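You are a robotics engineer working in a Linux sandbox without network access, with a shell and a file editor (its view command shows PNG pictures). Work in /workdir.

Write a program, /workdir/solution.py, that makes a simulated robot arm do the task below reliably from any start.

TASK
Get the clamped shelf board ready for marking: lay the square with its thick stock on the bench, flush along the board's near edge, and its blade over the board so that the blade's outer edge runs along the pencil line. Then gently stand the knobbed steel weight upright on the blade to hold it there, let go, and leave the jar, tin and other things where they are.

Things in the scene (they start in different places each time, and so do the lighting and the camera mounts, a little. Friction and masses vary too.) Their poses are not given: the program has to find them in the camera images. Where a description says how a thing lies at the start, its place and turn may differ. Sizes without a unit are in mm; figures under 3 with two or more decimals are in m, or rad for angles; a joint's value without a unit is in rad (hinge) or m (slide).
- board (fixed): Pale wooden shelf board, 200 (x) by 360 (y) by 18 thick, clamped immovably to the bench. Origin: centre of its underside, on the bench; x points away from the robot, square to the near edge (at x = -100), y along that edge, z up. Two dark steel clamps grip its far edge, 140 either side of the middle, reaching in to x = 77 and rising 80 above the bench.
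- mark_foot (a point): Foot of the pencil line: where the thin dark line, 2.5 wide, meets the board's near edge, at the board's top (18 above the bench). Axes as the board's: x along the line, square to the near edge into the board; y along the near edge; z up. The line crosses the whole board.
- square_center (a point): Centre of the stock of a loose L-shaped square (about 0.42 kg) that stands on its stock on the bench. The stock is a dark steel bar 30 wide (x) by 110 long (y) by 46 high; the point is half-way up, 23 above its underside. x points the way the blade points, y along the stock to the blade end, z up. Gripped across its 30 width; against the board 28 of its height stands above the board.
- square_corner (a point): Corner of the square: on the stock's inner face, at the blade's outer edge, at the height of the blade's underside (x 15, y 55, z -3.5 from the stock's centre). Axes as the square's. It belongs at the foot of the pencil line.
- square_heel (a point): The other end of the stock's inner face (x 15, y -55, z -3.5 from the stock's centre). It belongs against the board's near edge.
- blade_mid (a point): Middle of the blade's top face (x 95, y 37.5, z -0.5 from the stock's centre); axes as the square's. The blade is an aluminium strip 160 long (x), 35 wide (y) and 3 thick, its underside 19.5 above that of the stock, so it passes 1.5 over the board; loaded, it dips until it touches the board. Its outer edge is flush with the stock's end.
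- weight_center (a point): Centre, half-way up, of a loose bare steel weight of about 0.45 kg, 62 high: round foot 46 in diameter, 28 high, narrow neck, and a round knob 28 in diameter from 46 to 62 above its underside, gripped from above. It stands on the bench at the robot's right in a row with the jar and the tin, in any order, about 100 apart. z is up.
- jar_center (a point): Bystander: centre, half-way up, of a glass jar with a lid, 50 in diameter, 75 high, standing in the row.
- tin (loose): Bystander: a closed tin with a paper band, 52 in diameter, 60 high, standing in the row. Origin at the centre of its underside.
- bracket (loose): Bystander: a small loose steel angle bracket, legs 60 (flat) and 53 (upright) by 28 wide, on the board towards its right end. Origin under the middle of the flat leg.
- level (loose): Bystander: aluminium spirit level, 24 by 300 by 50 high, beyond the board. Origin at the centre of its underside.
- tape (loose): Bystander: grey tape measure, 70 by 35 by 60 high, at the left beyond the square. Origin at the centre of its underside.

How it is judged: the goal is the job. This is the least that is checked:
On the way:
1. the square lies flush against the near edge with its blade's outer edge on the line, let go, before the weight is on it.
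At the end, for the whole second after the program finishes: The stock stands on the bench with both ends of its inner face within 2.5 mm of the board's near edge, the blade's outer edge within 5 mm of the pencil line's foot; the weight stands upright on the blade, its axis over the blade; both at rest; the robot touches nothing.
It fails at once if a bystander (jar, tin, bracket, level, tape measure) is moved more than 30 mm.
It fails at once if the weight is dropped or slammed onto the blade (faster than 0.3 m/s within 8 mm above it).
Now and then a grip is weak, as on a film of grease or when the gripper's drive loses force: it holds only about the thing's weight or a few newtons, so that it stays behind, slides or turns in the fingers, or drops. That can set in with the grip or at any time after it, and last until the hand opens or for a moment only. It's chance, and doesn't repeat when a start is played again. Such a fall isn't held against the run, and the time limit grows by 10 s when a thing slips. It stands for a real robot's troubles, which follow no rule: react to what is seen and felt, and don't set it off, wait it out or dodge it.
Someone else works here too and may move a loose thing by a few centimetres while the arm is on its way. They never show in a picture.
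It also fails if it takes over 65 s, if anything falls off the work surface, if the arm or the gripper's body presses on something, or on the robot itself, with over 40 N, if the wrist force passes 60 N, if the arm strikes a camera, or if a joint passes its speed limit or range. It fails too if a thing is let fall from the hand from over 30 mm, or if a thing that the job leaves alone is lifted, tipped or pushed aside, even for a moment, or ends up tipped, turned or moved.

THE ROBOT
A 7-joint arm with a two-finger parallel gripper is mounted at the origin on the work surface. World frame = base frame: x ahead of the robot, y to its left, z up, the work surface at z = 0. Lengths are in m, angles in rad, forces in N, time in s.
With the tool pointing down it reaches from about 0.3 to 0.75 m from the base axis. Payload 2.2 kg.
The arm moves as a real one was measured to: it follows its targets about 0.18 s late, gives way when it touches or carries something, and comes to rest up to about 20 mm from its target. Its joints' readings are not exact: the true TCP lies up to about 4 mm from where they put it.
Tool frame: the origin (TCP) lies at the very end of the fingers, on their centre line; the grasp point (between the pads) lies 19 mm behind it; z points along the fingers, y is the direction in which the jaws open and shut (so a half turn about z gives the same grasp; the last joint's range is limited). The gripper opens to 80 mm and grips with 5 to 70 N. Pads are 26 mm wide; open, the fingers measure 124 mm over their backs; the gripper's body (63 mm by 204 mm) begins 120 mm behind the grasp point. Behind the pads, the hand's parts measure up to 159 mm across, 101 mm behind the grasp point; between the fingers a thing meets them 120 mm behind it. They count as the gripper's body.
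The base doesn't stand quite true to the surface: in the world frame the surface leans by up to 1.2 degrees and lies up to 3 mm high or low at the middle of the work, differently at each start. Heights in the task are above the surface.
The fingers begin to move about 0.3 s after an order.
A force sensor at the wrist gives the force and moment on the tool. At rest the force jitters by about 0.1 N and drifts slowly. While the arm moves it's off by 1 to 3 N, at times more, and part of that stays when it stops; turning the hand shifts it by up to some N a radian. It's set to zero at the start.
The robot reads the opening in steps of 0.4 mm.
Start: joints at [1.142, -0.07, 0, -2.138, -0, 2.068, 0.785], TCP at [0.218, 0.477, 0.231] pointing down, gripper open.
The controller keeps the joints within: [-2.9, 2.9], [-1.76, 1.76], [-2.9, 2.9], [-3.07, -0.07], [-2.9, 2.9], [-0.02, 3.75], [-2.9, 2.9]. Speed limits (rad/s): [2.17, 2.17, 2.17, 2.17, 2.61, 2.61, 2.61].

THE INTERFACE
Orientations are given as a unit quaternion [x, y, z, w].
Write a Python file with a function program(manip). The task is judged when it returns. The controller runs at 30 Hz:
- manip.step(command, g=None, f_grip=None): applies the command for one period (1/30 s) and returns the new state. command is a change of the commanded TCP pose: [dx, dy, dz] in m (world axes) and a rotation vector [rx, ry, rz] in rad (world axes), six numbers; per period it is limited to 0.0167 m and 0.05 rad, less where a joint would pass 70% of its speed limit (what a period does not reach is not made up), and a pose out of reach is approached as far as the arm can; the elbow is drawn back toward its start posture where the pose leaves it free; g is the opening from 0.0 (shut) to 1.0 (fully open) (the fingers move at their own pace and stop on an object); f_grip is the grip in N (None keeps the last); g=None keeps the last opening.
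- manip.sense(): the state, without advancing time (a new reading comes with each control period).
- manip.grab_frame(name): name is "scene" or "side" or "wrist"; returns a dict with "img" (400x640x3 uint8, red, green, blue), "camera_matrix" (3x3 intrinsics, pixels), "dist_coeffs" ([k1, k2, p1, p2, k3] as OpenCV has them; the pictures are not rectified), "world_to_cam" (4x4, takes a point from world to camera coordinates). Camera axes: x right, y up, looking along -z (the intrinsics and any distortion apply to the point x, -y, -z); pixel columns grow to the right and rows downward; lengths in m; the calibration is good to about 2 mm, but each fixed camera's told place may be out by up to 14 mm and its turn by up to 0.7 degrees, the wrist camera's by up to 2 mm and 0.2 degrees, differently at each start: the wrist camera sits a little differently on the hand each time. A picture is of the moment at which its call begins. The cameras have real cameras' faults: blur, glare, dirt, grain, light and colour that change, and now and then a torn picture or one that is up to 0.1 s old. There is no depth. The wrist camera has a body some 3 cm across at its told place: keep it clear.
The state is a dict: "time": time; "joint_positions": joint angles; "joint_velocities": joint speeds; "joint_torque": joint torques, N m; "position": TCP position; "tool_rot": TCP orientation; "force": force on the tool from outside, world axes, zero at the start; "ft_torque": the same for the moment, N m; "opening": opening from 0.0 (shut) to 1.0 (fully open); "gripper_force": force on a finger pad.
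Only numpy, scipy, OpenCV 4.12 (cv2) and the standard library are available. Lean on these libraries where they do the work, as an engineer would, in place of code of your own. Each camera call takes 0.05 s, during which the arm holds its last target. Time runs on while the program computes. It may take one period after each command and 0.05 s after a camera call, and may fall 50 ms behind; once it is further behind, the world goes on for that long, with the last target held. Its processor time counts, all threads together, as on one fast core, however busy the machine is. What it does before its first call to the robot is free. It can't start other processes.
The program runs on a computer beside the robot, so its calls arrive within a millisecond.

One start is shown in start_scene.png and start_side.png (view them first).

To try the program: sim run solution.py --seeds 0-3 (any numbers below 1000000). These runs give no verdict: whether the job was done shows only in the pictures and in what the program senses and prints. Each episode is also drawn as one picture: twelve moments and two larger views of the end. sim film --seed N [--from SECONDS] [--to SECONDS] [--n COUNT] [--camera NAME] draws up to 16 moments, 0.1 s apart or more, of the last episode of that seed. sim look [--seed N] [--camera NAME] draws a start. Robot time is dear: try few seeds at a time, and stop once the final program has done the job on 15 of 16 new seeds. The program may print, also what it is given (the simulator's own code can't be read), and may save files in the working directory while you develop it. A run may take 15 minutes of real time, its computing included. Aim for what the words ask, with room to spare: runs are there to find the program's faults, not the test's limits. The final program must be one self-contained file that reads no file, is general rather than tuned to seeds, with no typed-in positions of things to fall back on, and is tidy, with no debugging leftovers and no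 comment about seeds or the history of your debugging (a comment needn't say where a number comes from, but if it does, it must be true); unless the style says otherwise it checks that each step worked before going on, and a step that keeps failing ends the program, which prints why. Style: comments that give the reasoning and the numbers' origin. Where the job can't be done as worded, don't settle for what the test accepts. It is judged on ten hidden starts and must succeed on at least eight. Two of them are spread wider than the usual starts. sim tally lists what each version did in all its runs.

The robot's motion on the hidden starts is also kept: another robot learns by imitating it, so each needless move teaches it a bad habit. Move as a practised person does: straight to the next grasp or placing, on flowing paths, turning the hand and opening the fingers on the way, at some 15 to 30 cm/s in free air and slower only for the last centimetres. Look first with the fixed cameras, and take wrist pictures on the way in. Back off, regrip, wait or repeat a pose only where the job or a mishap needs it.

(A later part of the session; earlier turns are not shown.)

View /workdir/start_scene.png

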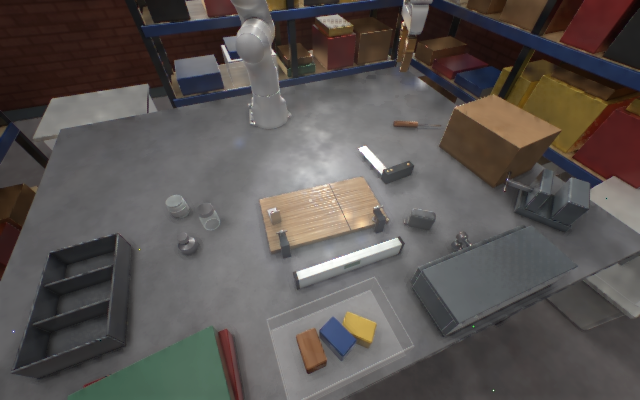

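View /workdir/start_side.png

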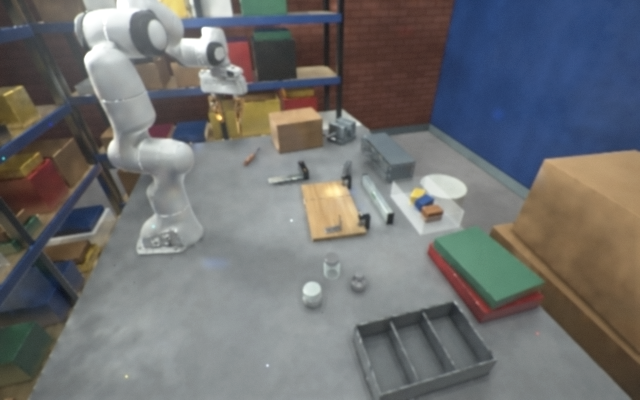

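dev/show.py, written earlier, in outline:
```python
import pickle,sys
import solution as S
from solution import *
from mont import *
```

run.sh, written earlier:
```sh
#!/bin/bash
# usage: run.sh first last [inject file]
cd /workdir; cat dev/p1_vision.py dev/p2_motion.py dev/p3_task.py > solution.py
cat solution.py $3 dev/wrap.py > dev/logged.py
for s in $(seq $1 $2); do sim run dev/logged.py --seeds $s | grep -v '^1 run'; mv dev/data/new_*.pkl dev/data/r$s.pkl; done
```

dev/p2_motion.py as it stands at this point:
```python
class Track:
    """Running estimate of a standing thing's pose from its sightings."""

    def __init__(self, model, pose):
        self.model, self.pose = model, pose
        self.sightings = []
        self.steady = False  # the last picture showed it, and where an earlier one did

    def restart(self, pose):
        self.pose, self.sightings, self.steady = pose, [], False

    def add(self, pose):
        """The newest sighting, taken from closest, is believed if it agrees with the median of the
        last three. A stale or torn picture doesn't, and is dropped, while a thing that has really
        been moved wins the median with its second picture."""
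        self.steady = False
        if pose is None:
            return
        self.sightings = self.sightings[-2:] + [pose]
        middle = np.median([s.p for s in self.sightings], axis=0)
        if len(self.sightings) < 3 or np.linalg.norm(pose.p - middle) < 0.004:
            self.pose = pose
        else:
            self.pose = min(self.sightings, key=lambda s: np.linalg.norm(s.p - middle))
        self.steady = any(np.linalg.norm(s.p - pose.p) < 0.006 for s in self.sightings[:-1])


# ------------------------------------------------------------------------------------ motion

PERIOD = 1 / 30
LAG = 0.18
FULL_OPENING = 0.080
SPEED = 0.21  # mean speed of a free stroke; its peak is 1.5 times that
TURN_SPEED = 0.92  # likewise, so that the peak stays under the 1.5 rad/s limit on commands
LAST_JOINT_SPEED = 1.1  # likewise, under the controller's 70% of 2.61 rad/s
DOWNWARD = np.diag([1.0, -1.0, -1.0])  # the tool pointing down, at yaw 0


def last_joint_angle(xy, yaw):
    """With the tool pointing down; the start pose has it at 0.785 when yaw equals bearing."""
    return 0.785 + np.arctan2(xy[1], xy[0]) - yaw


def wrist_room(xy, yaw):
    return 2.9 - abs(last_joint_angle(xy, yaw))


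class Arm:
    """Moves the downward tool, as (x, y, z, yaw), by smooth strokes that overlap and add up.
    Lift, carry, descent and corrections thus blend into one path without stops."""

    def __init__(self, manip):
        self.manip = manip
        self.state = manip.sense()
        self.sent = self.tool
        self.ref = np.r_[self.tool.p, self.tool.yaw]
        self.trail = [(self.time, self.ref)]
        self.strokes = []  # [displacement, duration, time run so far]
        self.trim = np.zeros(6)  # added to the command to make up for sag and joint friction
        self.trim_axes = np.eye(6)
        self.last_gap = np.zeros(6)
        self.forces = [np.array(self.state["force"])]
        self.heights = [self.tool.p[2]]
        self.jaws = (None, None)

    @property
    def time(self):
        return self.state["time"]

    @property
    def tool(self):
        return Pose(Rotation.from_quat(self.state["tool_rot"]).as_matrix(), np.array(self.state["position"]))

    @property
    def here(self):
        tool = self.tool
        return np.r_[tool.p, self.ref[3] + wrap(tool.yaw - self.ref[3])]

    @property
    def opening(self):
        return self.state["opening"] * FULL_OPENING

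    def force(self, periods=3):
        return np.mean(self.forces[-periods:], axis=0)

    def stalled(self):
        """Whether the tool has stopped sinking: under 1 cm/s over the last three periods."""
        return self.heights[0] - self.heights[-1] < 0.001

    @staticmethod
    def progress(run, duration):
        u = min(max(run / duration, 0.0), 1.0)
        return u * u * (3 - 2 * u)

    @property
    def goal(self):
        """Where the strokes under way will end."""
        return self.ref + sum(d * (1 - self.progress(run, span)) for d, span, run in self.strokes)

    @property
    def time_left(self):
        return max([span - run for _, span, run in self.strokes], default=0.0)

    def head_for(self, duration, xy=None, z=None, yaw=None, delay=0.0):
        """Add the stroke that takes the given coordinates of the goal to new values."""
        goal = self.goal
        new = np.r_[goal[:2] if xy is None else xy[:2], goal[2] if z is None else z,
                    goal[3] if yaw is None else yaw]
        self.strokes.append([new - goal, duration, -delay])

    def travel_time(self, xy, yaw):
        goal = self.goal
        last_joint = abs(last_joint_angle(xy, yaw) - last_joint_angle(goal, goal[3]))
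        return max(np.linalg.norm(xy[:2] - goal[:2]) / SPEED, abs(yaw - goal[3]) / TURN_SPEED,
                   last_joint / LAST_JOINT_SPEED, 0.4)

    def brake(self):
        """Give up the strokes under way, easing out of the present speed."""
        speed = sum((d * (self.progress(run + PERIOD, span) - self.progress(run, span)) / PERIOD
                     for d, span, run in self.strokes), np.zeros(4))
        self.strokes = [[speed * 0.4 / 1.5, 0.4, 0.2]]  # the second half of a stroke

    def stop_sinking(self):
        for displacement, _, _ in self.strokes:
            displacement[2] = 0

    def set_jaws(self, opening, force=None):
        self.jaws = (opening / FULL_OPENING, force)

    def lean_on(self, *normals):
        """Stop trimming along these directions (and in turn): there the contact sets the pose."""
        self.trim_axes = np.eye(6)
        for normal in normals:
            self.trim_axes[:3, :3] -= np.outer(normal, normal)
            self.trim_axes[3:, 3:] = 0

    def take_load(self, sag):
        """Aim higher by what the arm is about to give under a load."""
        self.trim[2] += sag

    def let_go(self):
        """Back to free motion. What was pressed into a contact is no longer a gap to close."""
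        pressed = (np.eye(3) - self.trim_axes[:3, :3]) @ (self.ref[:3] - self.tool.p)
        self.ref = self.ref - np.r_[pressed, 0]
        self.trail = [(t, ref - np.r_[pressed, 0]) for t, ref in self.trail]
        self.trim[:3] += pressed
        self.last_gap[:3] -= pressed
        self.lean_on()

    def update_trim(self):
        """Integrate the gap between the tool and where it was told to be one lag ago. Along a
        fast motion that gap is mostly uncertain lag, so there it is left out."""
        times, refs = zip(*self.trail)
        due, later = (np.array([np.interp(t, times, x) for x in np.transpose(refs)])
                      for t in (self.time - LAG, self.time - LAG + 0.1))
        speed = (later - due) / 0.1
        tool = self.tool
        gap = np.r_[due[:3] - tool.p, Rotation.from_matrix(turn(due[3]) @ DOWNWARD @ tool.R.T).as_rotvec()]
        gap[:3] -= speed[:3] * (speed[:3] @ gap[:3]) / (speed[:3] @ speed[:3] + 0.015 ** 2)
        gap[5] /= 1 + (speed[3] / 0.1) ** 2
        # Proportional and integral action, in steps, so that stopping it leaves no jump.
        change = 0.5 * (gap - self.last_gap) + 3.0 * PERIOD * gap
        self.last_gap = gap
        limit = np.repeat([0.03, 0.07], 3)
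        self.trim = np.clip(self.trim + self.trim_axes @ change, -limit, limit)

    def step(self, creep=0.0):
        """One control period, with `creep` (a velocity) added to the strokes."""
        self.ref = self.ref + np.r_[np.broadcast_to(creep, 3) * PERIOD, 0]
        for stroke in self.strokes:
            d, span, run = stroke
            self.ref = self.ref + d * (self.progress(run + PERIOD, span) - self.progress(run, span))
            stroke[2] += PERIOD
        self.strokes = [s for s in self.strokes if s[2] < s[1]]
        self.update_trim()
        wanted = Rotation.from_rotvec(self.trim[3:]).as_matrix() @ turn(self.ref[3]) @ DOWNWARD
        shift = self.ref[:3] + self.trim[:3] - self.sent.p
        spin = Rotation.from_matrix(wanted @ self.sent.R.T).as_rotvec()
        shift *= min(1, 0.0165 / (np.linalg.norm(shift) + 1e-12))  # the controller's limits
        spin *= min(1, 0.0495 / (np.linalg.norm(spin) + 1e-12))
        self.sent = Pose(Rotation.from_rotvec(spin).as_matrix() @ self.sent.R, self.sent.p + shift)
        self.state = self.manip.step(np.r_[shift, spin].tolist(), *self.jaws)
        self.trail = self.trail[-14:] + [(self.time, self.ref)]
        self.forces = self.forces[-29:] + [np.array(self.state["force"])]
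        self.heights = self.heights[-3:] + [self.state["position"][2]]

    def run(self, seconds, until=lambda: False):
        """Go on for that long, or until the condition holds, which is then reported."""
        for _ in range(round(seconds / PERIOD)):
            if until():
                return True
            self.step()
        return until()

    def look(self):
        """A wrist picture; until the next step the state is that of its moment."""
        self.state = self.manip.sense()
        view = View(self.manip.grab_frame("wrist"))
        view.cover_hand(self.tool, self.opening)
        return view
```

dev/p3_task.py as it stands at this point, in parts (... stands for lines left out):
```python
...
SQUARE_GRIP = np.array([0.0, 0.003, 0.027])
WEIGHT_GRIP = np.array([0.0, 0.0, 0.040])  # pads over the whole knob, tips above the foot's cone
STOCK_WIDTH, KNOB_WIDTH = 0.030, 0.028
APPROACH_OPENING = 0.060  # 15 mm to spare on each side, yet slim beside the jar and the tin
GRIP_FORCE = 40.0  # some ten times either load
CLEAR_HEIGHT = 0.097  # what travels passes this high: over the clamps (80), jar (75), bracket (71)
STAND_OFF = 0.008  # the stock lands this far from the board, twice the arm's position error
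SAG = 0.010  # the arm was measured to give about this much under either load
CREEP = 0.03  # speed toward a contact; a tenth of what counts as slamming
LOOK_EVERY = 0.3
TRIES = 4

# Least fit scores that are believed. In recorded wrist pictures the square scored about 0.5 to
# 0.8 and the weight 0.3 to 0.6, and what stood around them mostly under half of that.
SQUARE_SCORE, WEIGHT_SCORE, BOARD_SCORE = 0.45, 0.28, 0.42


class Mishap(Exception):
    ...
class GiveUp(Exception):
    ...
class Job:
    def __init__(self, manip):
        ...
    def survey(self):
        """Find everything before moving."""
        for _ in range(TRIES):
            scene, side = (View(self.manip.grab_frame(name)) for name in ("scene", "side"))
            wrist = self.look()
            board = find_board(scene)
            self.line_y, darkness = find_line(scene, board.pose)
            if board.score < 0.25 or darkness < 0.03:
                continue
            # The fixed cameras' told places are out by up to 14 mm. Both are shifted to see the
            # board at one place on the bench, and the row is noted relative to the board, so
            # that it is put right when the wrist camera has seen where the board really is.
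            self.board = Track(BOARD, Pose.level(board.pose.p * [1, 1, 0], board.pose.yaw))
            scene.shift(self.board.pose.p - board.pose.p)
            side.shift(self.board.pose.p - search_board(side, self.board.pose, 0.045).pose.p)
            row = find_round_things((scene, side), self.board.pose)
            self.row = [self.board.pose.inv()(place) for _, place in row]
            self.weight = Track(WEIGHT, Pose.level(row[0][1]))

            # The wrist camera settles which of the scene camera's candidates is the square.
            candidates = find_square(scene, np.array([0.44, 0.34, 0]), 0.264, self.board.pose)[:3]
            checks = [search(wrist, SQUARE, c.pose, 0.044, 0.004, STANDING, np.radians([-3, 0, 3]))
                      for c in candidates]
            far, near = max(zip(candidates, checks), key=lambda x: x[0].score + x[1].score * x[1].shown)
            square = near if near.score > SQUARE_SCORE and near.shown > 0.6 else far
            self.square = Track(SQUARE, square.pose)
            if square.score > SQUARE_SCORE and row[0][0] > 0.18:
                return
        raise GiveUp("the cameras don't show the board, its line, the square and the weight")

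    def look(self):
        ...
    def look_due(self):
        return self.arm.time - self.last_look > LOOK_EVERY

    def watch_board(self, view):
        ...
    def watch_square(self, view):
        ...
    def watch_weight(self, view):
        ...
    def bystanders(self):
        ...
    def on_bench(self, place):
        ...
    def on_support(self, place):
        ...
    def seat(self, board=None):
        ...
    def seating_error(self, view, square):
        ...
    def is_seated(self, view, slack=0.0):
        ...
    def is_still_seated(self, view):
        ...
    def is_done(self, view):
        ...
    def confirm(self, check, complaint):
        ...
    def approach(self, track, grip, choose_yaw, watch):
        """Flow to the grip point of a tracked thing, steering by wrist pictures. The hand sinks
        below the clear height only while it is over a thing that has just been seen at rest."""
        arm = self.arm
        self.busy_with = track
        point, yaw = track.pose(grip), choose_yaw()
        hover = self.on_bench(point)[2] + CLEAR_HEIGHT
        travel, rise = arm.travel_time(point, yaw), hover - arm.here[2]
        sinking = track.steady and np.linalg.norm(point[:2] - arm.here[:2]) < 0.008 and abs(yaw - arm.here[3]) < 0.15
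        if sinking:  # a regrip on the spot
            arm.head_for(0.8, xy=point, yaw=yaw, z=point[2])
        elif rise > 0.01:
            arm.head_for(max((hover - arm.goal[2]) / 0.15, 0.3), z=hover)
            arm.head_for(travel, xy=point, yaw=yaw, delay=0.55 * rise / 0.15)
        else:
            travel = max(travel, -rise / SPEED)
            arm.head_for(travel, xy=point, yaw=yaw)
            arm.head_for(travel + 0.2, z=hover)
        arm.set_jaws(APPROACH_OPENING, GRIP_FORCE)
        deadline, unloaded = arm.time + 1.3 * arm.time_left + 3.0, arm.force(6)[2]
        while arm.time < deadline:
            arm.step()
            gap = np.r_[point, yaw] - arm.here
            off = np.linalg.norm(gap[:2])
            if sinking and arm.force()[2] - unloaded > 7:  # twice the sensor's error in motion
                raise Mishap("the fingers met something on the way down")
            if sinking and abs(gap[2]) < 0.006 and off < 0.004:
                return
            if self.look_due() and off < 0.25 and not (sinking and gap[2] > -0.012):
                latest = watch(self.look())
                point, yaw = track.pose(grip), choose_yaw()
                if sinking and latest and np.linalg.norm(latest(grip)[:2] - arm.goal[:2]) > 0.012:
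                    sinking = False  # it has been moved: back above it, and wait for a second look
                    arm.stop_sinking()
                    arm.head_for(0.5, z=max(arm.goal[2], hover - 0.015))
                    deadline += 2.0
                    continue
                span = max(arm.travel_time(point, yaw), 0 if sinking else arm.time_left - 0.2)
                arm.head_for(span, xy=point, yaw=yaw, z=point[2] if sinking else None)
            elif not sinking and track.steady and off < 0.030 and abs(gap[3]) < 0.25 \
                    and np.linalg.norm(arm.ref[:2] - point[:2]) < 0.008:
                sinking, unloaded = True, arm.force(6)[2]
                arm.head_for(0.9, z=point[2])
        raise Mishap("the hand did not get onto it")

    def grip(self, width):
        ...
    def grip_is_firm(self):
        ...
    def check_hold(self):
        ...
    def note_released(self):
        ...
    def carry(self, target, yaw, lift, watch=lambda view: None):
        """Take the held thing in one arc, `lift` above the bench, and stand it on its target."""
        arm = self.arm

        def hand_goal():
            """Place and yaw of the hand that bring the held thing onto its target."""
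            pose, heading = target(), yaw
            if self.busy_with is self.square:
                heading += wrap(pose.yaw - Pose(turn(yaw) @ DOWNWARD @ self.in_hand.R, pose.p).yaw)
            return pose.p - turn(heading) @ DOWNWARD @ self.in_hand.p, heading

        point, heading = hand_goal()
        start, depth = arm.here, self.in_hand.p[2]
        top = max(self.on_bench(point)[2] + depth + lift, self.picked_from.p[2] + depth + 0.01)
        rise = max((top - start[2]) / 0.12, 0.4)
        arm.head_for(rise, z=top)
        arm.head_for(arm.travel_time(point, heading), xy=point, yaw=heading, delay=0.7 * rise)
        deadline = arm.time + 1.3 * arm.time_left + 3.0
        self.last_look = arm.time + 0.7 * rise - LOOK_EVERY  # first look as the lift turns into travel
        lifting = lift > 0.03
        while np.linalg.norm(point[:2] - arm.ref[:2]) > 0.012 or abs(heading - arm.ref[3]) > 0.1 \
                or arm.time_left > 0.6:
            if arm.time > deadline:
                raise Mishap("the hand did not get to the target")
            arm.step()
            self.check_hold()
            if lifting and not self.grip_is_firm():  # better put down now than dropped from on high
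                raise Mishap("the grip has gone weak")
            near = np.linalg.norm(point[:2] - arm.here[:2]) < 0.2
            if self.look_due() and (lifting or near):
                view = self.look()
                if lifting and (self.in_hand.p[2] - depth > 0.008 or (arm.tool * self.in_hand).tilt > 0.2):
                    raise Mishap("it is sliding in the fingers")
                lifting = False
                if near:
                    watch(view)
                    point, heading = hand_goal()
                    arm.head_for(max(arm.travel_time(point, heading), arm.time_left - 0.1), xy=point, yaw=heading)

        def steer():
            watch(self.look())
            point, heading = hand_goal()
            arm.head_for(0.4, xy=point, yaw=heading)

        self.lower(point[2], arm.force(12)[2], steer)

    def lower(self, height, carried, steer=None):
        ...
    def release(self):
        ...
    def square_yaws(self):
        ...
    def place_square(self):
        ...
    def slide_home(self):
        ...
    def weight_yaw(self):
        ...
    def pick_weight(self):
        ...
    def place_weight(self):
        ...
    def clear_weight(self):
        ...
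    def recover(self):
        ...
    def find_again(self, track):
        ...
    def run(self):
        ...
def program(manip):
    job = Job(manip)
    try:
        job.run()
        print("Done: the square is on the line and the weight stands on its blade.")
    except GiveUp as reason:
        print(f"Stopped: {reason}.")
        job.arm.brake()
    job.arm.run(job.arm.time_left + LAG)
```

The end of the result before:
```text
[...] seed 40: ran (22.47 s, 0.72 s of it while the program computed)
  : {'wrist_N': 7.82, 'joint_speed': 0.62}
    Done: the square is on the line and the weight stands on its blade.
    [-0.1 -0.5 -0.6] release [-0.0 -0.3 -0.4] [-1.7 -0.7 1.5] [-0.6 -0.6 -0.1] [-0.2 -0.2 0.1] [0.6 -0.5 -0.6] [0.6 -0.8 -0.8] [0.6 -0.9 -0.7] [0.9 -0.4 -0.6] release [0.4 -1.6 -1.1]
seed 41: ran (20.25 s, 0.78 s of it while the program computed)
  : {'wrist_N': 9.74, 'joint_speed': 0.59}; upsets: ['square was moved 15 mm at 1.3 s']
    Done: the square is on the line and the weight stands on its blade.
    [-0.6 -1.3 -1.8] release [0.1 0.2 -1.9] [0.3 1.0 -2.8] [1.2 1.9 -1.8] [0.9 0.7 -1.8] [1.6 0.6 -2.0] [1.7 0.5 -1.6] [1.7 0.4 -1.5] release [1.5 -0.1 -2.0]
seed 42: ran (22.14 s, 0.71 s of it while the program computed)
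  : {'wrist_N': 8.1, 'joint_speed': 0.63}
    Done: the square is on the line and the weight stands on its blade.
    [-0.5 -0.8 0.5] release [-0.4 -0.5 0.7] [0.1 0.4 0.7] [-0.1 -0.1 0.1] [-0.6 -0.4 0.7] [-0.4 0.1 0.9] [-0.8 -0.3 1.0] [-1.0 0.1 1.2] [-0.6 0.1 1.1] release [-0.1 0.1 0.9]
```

```bash
cd /workdir/dev; cat > plot.py <<'E'
from show import *
rows=[]
for s in sys.argv[1:]:
    L=load(s);t=np.array([x[0]['time'] for x in L['steps']]);p=np.array([x[0]['position'] for x in L['steps']])
    yaw=np.unwrap([Pose(Rotation.from_quat(x[0]['tool_rot']).as_matrix(),0).yaw for x in L['steps']])
    o=np.array([x[0]['opening'] for x in L['steps']])
    v=np.linalg.norm(np.diff(p,axis=0),axis=1)/np.diff(t);dt=np.diff(t)
    print(s,'t0 %.2f'%t[0],'gaps',[(round(a,1),round(b,2)) for a,b in zip(t.tolist(),dt.tolist()) if b>.1],'path %.2f'%np.linalg.norm(np.diff(p,axis=0),axis=1).sum())
    im=np.full((330,1900,3),255,np.uint8)
    def pl(x,y,c): cv2.polylines(im,[np.c_[x,y].astype(np.int32)],False,c,1,cv2.LINE_AA)
    for k in range(4): pl([0,1500],[320-k*90]*2,(220,220,220))
    for k in range(30): pl([k*58]*2,[0,330],(235,235,235))
    pl(t[1:]*58,320-v*900,(255,0,0));pl(t*58,320-p[:,2]*1200,(0,0,255));pl(t[1:]*58,320-np.abs(np.diff(yaw))/dt*100,(0,160,0));pl(t*58,60-o*50,(0,0,0))
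    pl(1700-p[:,1]*380,320-(p[:,0]-.15)*380,(0,0,0));pl(1700-p[:,1]*380,110-p[:,2]*380,(0,0,255));cv2.putText(im,s,(5,90),0,.7,(0,0,0))
    rows.append(im)
mont(rows,1,'a.png')
E
python3 plot.py 38 39 40 30
```

View /workdir/dev/a.png

```text
38 t0 0.53 gaps [] path 1.90
39 t0 0.57 gaps [] path 2.07
40 t0 0.69 gaps [] path 2.28
30 t0 0.54 gaps [] path 2.42
```

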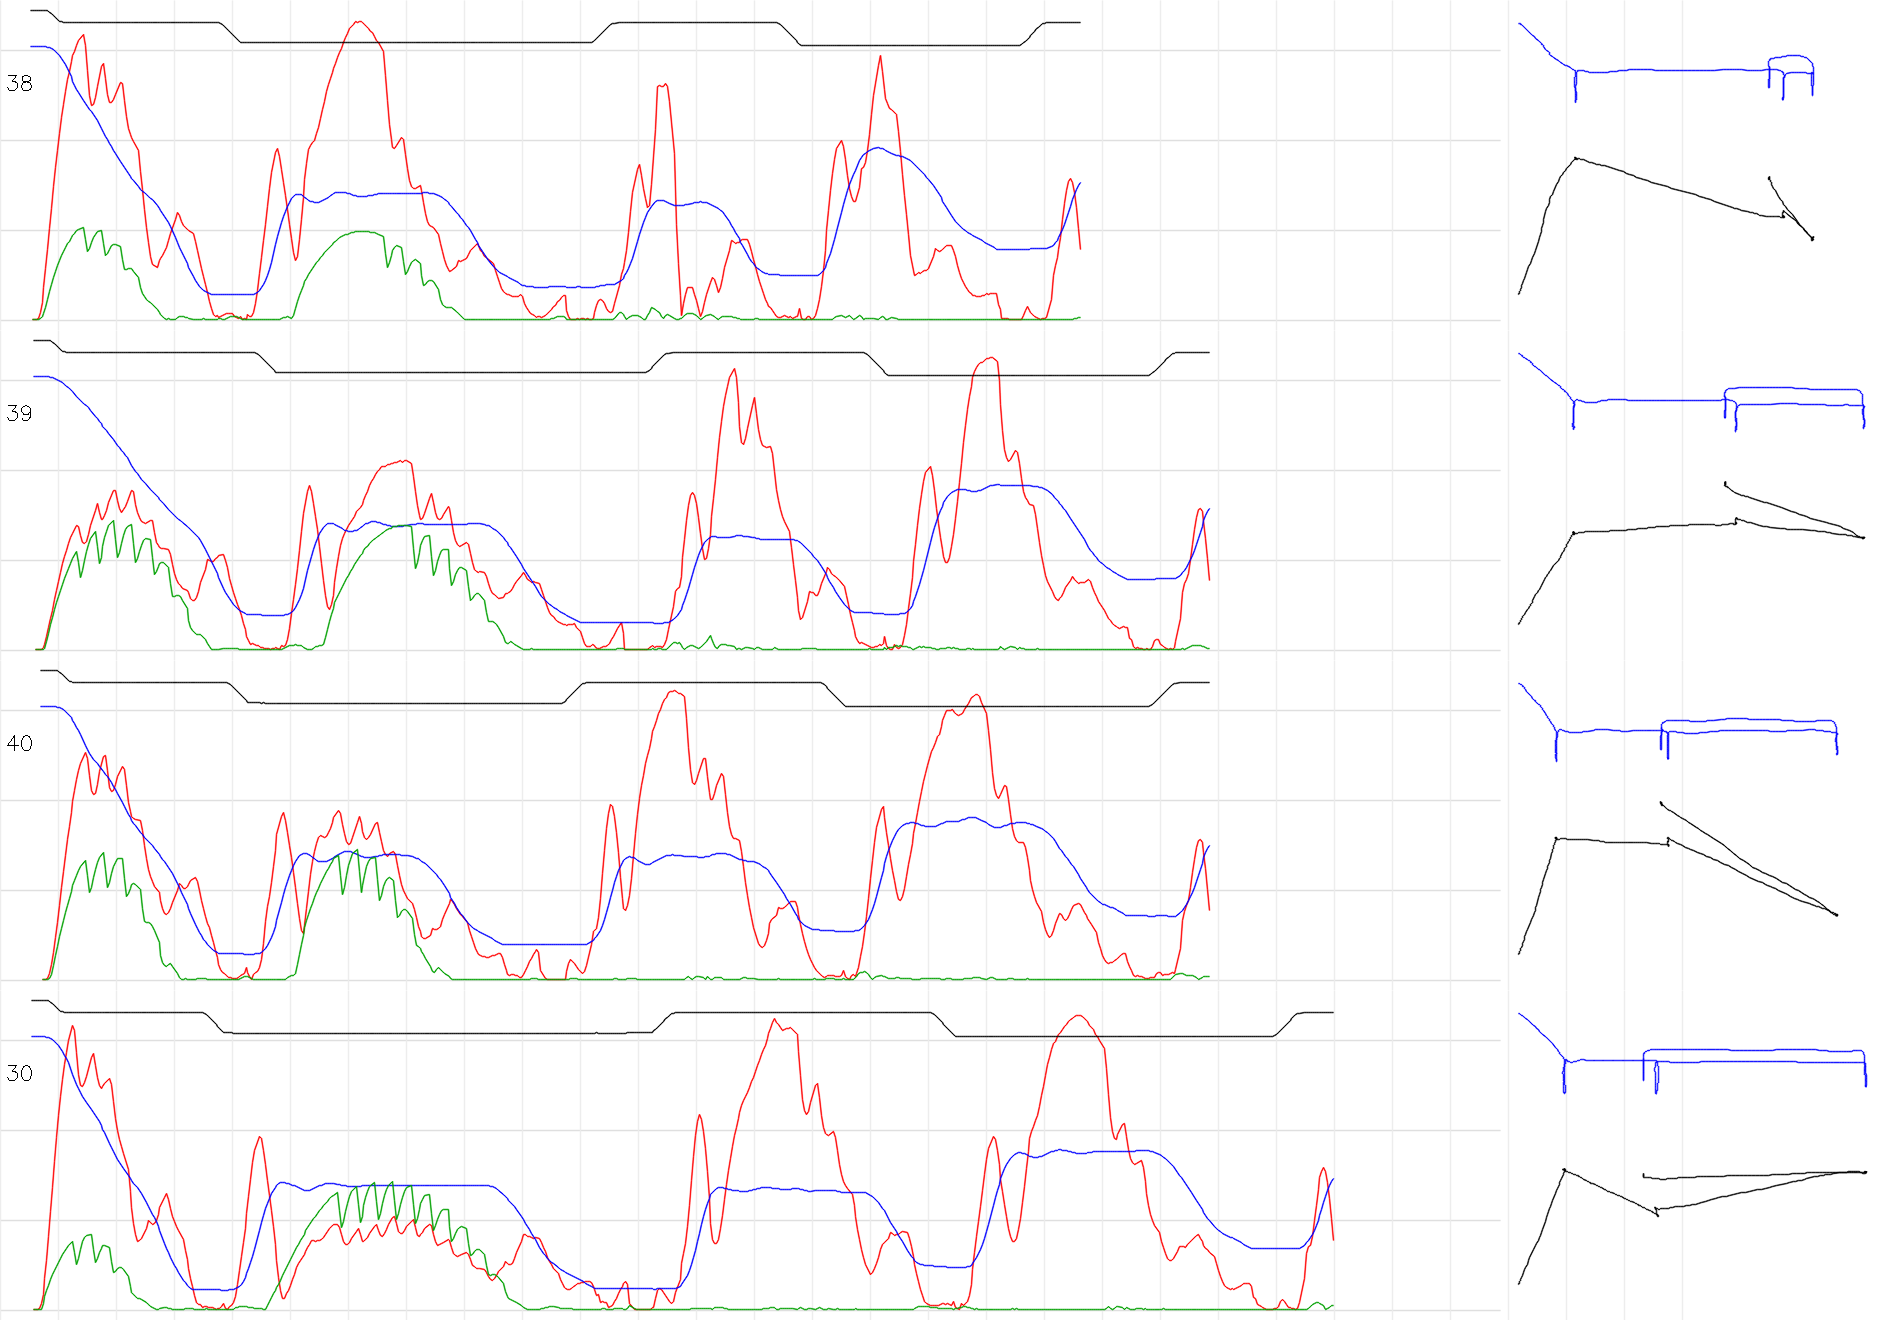

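```bash
cd /workdir/dev; python3 - <<'E'
def cut(s,a,b,new=''):
    i=s.index(a);j=s.index(b,i);return s[:i]+new+s[j:]
def rep(s,a,b):
    assert a in s,a
    return s.replace(a,b)
s=open('p2_motion.py').read()
s=rep(s,"SPEED = 0.21  #","SPEED = 0.195  #")
s=cut(s,"        return max(np.linalg.norm(xy","    def brake",'''        distance = np.linalg.norm(xy[:2] - goal[:2])
        gentle = np.sqrt(6 * distance / 0.9)  # keeps a short stroke under 0.9 m/s^2
        return max(distance / SPEED, gentle, abs(yaw - goal[3]) / TURN_SPEED,
                   last_joint / LAST_JOINT_SPEED, 0.4)

    def set_off(self, xy, yaw, clear_in, radius):
        """Begin to travel while still rising, timed so that no point within `radius` of the tool
        has gone more than 1 cm sideways when the rise is clear of the neighbours."""
        duration, goal = self.travel_time(xy, yaw), self.goal
        sweep = np.linalg.norm(xy[:2] - goal[:2]) + radius * abs(yaw - goal[3])
        first_cm = duration * np.sqrt(0.01 / (3 * sweep + 0.01))  # progress begins as 3 u^2
        self.head_for(duration, xy=xy, yaw=yaw, delay=max(clear_in - first_cm, 0.0))

''')
open('p2_motion.py','w').write(s)
s=open('p3_task.py').read()
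s=rep(s,"LOOK_EVERY = 0.3\n","")
s=rep(s,"        return self.arm.time - self.last_look > LOOK_EVERY",'''        """Each picture holds the arm's target for a moment, so few are taken until near the end."""
        return self.arm.time - self.last_look > (0.3 if self.arm.time_left < 1.3 else 0.7)''')
s=rep(s,'''            arm.head_for(max((hover - arm.goal[2]) / 0.15, 0.3), z=hover)
            arm.head_for(travel, xy=point, yaw=yaw, delay=0.55 * rise / 0.15)
''','''            arm.head_for(max((hover - arm.goal[2]) / 0.15, 0.3), z=hover)
            arm.set_off(point, yaw, 0.6 * arm.time_left, APPROACH_OPENING / 2)
''')
s=rep(s,"arm.head_for(arm.travel_time(point, heading), xy=point, yaw=heading, delay=0.7 * rise)","arm.set_off(point, heading, 0.8 * rise, 0.185 if self.busy_with is self.square else 0.0)  # blade tip")
s=rep(s,'''        self.last_look = arm.time + 0.7 * rise - LOOK_EVERY  # first look as the lift turns into travel
        lifting = lift > 0.03
''','''        lifting, lifted_at = True, arm.time + 0.75 * rise
''')
s=cut(s,"            near = np.linalg","        def steer",'''            if lifting and arm.time > lifted_at:
                lifting = False
                self.look()
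                if self.in_hand.p[2] - depth > 0.008 or (arm.tool * self.in_hand).tilt > 0.25:
                    raise Mishap("it is sliding in the fingers")
            elif not lifting and self.look_due() and np.linalg.norm(point[:2] - arm.here[:2]) < 0.2:
                watch(self.look())
                point, heading = hand_goal()
                span = max(arm.travel_time(point, heading), arm.time_left - 0.1)
                arm.head_for(span, xy=point, yaw=heading)

''')
s=rep(s,"if square.score > SQUARE_SCORE and row[0][0] > 0.18:","if square.score > 0.35 and row[0][0] > 0.15:  # enough to go and look from closer")
s=rep(s,"job.arm.run(job.arm.time_left + LAG)","job.arm.run(job.arm.time_left + 2 * LAG)  # let the hand come to rest")
open('p3_task.py','w').write(s)
E
cat > inj_e.py <<'E'

_I={}
def INJECT(j,g,f):
    # drive loses force early in the first lift of each thing, until the hand opens
    k=id(j.busy_with)
    if j.in_hand and k not in _I: _I[k]=j.arm.time+0.25
    if k in _I and g>0.5: _I[k]=1e9
    return (g,8.0) if k in _I and j.arm.time>_I[k] else (g,f)
E
cat > inj_f.py <<'E'

_sv=Job.survey
def _swap(s):
    _sv(s); s.row[0],s.row[1]=s.row[1],s.row[0]
Job.survey=_swap
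E
mk(){ cat > inj_$1.py <<E

_I={}
def INJECT(j,g,f):
    t=j.arm.time
    if 't' not in _I and j.in_hand and j.busy_with is j.$2 and $3: _I['t']=t
    if 't' in _I and t<_I['t']+0.16: return 0.45,f
    return g,f
E
}
mk g square "np.linalg.norm(j.arm.here[:2]-j.seat().p[:2])<0.22"
mk h weight "np.linalg.norm(j.arm.here[:2]-j.seat()(BLADE_MID)[:2])<0.02 and j.arm.here[2]<0.12"
(./run.sh 43 43 dev/inj_e.py; ./run.sh 44 44 dev/inj_f.py; ./run.sh 18 18 dev/inj_g.py; ./run.sh 45 45 dev/inj_h.py)
```

```text
seed 43: ran (26.66 s, 0.86 s of it while the program computed)
  peaks (forces smoothed over 0.04 s; joint_speed as a share of its limit): {'wrist_N': 13.92, 'joint_speed': 0.59}
  printed:
    4.5 s: the grip has gone weak
    16.6 s: the grip has gone weak
    Done: the square is on the line and the weight stands on its blade.
    approach@0.1 grip@3.5 carry@4.2 recover@4.5 release@5.2 approach@6.0 grip@6.1 carry@6.7 slide_home@10.8 [-0.4 -0.5 0.3]@11.7 release@11.7 [-0.1 -0.1 0.4]@12.4 approach@12.4 grip@15.6 carry@16.3 recover@16.6 release@17.2 approach@18.1 grip@18.2 carry@18.9 [-0.6 -0.1 1.0]@20.8 [-0.5 0.1 1.0]@21.1 [-0.3 0.3 0.7]@21.4 [-0.1 0.3 1.0]@21.8 [-0.2 -0.1 0.9]@22.1 [-0.2 -0.4 0.6]@22.4 [-0.3 -0.8 0.6]@22.7 release@23.5 [-0.2 -0.7 0.7]@24.2
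seed 43 drawn, picture: /workdir/pics/film_74_43.png
seed 44: ran (29.55 s, 1.1 s of it while the program computed)
  peaks (forces smoothed over 0.04 s; joint_speed as a share of its limit): {'wrist_N': 9.85, 'joint_speed': 0.66}
  printed:
    15.1 s: the hand did not get onto it
    Done: the square is on the line and the weight stands on its blade.
    approach@0.1 grip@4.0 carry@4.7 slide_home@8.9 [-0.5 0.0 -0.2]@9.4 release@9.4 [0.1 0.2 -0.3]@10.1 approach@10.1 recover@15.1 release@15.1 find_again@15.3 approach@18.2 grip@21.2 carry@21.9 [-0.5 0.3 -0.3]@23.5 [0.7 1.6 0.3]@23.9 [-0.1 0.1 -0.2]@24.2 [-0.1 -0.2 -0.6]@24.5 [-0.3 -0.4 -0.4]@24.8 [-0.0 0.1 -0.2]@25.1 [0.3 0.8 0.1]@25.4 release@26.1 [0.1 0.5 0.1]@26.9
seed 44 drawn, picture: /workdir/pics/film_75_44.png
seed 18: ran (29.43 s, 1.42 s of it while the program computed)
  peaks (forces smoothed over 0.04 s; joint_speed as a share of its limit): {'wrist_N': 8.68, 'joint_speed': 0.47}; upsets: ['square was moved 35 mm at 2.4 s']
  printed:
    8.0 s: it slipped out of the fingers
    Done: the square is on the line and the weight stands on its blade.
    approach@0.1 grip@4.4 carry@5.1 recover@8.0 release@8.0 find_again@9.0 approach@10.5 grip@12.5 carry@13.2 slide_home@17.2 [-0.2 -0.1 -0.2]@18.0 release@18.0 [-0.5 -0.6 -0.4]@18.8 approach@18.8 grip@21.5 carry@22.2 [0.3 0.2 -2.0]@24.2 [0.2 0.1 -1.5]@24.6 [-0.1 0.1 -1.5]@24.9 [0.4 0.5 -1.7]@25.2 [0.8 0.6 -1.5]@25.5 release@26.2 [0.4 0.3 -0.8]@27.0
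seed 18 drawn, picture: /workdir/pics/film_76_18.png
seed 45: ran (22.76 s, 0.56 s of it while the program computed)
  peaks (forces smoothed over 0.04 s; joint_speed as a share of its limit): {'wrist_N': 17.16, 'joint_speed': 0.45}
  printed:
    Done: the square is on the line and the weight stands on its blade.
    approach@0.1 grip@3.5 carry@4.2 slide_home@9.8 [-2.8 -1.1 3.6]@10.5 carry@10.5 slide_home@10.7 [-1.9 -0.8 3.3]@11.5 release@11.5 [-1.0 -0.8 2.1]@12.2 approach@12.2 grip@15.0 carry@15.7 [-33.9 -34.1 -2.2]@17.2 [-0.6 -0.4 0.1]@17.8 [1.1 0.6 -0.6]@18.1 [0.2 -0.1 0.2]@18.4 [0.2 -0.0 0.3]@18.7 [0.2 -0.1 0.2]@19.1 [0.4 0.3 0.3]@19.4 release@19.5 [0.1 0.1 0.3]@20.5
seed 45 drawn, picture: /workdir/pics/film_77_45.png
```

```bash
cd /workdir/dev; python3 show.py 45 fits | awk '$2>2.8 && $2<12.5' | grep -v " h "; python3 show.py 45 steps 19 20.3 3;  I=$(python3 show.py 45 fits | awk '$2>8.6 && $2<12.5 {print $1}' | uniq); python3 show.py 45 ims $I -3
```

View /workdir/dev/a.png

```text
8 2.98 [517.3 301.2  79.3] SQUARE s [514.5 297.    0.2] [   0.3   -0.7 -167. ] 0.55 0.82
9 3.29 [519.3 299.1  49.4] SQUARE s [514.1 297.2  -0.5] [   0.5   -0.7 -167.1] 0.57 0.80
10 4.67 [517.2 296.4  53.3] SQUARE s [516.7 298.   27.5] [   0.6   -0.3 -166.8] 0.44 0.64
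11 6.22 [476.6 172.2 102.1] SQUARE s [477.7 173.2  76.3] [  1.2  -0.5 120.8] 0.61 0.65
11 6.22 [476.6 172.2 102.1] BOARD s [559.3 -34.6   3.3] [-0.3  0.1  6.4] 0.56 0.81
12 6.84 [454.7  96.8 103.1] SQUARE s [456.   96.4  77. ] [ 1.  -0.4 76.8] 0.76 0.64
12 6.84 [454.7  96.8 103.1] BOARD s [557.3 -34.6   1.5] [-0.5  0.2  6.2] 0.78 0.62
13 7.16 [447.   61.2 103.9] SQUARE s [447.9  60.5  77.7] [ 1.  -0.5 56.7] 0.73 0.64
13 7.16 [447.   61.2 103.9] BOARD s [556.4 -34.8   0.8] [-0.3  0.3  6.2] 0.77 0.54
14 7.47 [440.8  30.5 103.5] SQUARE s [441.5  29.5  77.3] [ 1.1 -0.5 39.1] 0.69 0.64
14 7.47 [440.8  30.5 103.5] BOARD s [555.8 -34.3  -0.4] [-0.2 -0.1  6.1] 0.80 0.48
15 7.79 [436.    5.3 103.3] SQUARE s [436.9   4.1  77.4] [ 1.1 -0.5 23.9] 0.59 0.65
15 7.79 [436.    5.3 103.3] BOARD s [555.5 -36.9   0. ] [-0.3  0.1  6.3] 0.85 0.37
16 8.11 [431.8 -12.  103.3] SQUARE s [432.2 -13.3  77.2] [ 1.1 -0.5 13.6] 0.67 0.65
16 8.11 [431.8 -12.  103.3] BOARD s [555.2 -34.4  -1.8] [-0.2 -0.7  6.3] 0.82 0.41
17 8.43 [427.  -20.   94.9] SQUARE s [427.6 -21.5  69.1] [ 0.9 -0.9  8.1] 0.62 0.65
17 8.43 [427.  -20.   94.9] BOARD s [555.4 -34.   -3. ] [-0.3 -1.2  6.3] 0.61 0.44
18 8.74 [426.7 -19.9  74.7] SQUARE s [427.1 -21.7  48.7] [ 0.5 -0.8  6.7] 0.62 0.65
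18 8.74 [426.7 -19.9  74.7] BOARD s [555.4 -34.   -2.8] [-0.2 -1.1  6.3] 0.54 0.44
19 9.06 [428.  -20.9  49.6] SQUARE s [428.2 -22.5  23.5] [ 0.6 -0.5  5.9] 0.63 0.64
19 9.06 [428.  -20.9  49.6] BOARD s [554.1 -32.3  -0.3] [-0.5 -0.1  6. ] 0.51 0.50
20 10.54 [438.6 -16.4  25.9] SQUARE s [439.5 -17.9  -0. ] [ 0.7 -1.2  5.5] 0.60 0.66
20 10.54 [438.6 -16.4  25.9] BOARD s [555.4 -32.5  -2.8] [-0.3 -1.2  6.2] 0.55 0.48
21 11.46 [439.1 -16.4  25.9] SQUARE s [439.1 -18.   -0.1] [1.  0.3 5.8] 0.64 0.65
21 11.46 [439.1 -16.4  25.9] BOARD s [555.2 -27.2  -2.4] [-0.2 -1.1  6.2] 0.65 0.48
22 12.21 [446.1 -15.8  25.4] SQUARE s [438.3 -18.3  -0.5] [0.  0.1 6.1] 0.68 0.79
22 12.21 [446.1 -15.8  25.4] BOARD s [554.8 -28.1  -2.6] [-0.3 -0.8  6.2] 0.67 0.47
19.02 [524.8  25.4  97.3] e [-5.2 -1.3 20.9] [-0.1  0.1 -0. ] trim [ 6.2  0.  12.5] F [-4.8 -3.1 -3.9] o 24.6 24
19.18 [528.7  26.8  89.3] e [-1.3 -0.1 18.7] [ 0.1 -0.3 -0.1] trim [ 5.8 -0.6 12.3] F [-3.7 -2.5  0.4] o 34.5 0
19.27 [529.6  27.1  85.4] e [-0.5  0.  18.5] [ 0.1 -0.4 -0.1] trim [ 5.2 -0.9 10.7] F [-4.1 -2.2 -0.1] o 31.0 0
19.38 [529.   26.7  82.3] e [-1.1 -0.5 18.4] [ 0.1 -0.2 -0.1] trim [ 5.5 -1.  10.8] F [-5.3 -2.4  6.7] o 22.2 9
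19.52 [531.9  26.5  83.9] e [ 1.9 -0.9 19.8] [-0.  -0.6 -0.1] trim [ 3.8 -0.7 10.3] F [-4.9 -2.4  6.2] o 7.4 3
19.62 [532.8  26.6  84. ] e [ 2.9 -0.7 18.1] [-0.  -0.7 -0.1] trim [ 2.8 -0.2 10.3] F [-4.3 -2.7  5.3] o 1.1 3
19.73 [532.8  26.7  84. ] e [ 3.1 -0.7 18.1] [-0.1 -0.7 -0. ] trim [ 1.3  0.2 10.3] F [-4.3 -3.2  5.6] o 0.4 3
19.82 [533.   26.7  84. ] e [ 3.4 -0.7 18.1] [-0.1 -0.8 -0. ] trim [ 0.6  0.3 10.3] F [-3.5 -2.4  4.4] o 3.9 2
19.93 [533.8  27.2  84.2] e [ 4.1 -0.2 18.3] [-0.1 -0.9  0. ] trim [-0.9  0.2 10.3] F [-2.9 -2.5  2.7] o 12.7 1
20.02 [534.   27.7  84.2] e [ 4.4  0.3 18.3] [-0.1 -1.   0. ] trim [-2.4 -0.  10.3] F [-2.9 -2.5  4. ] o 22.5 2
20.12 [534.4  28.1  84.3] e [ 4.7  0.7 18.4] [-0.1 -1.   0.1] trim [-3.8 -0.4 10.3] F [-2.7 -2.2  4.5] o 32.7 2
20.23 [534.7  28.1  84.4] e [ 5.1  0.7 18.5] [-0.2 -1.1  0.1] trim [-5.5 -0.6 10.3] F [-3.1 -2.2  5.4] o 42.6 3
```

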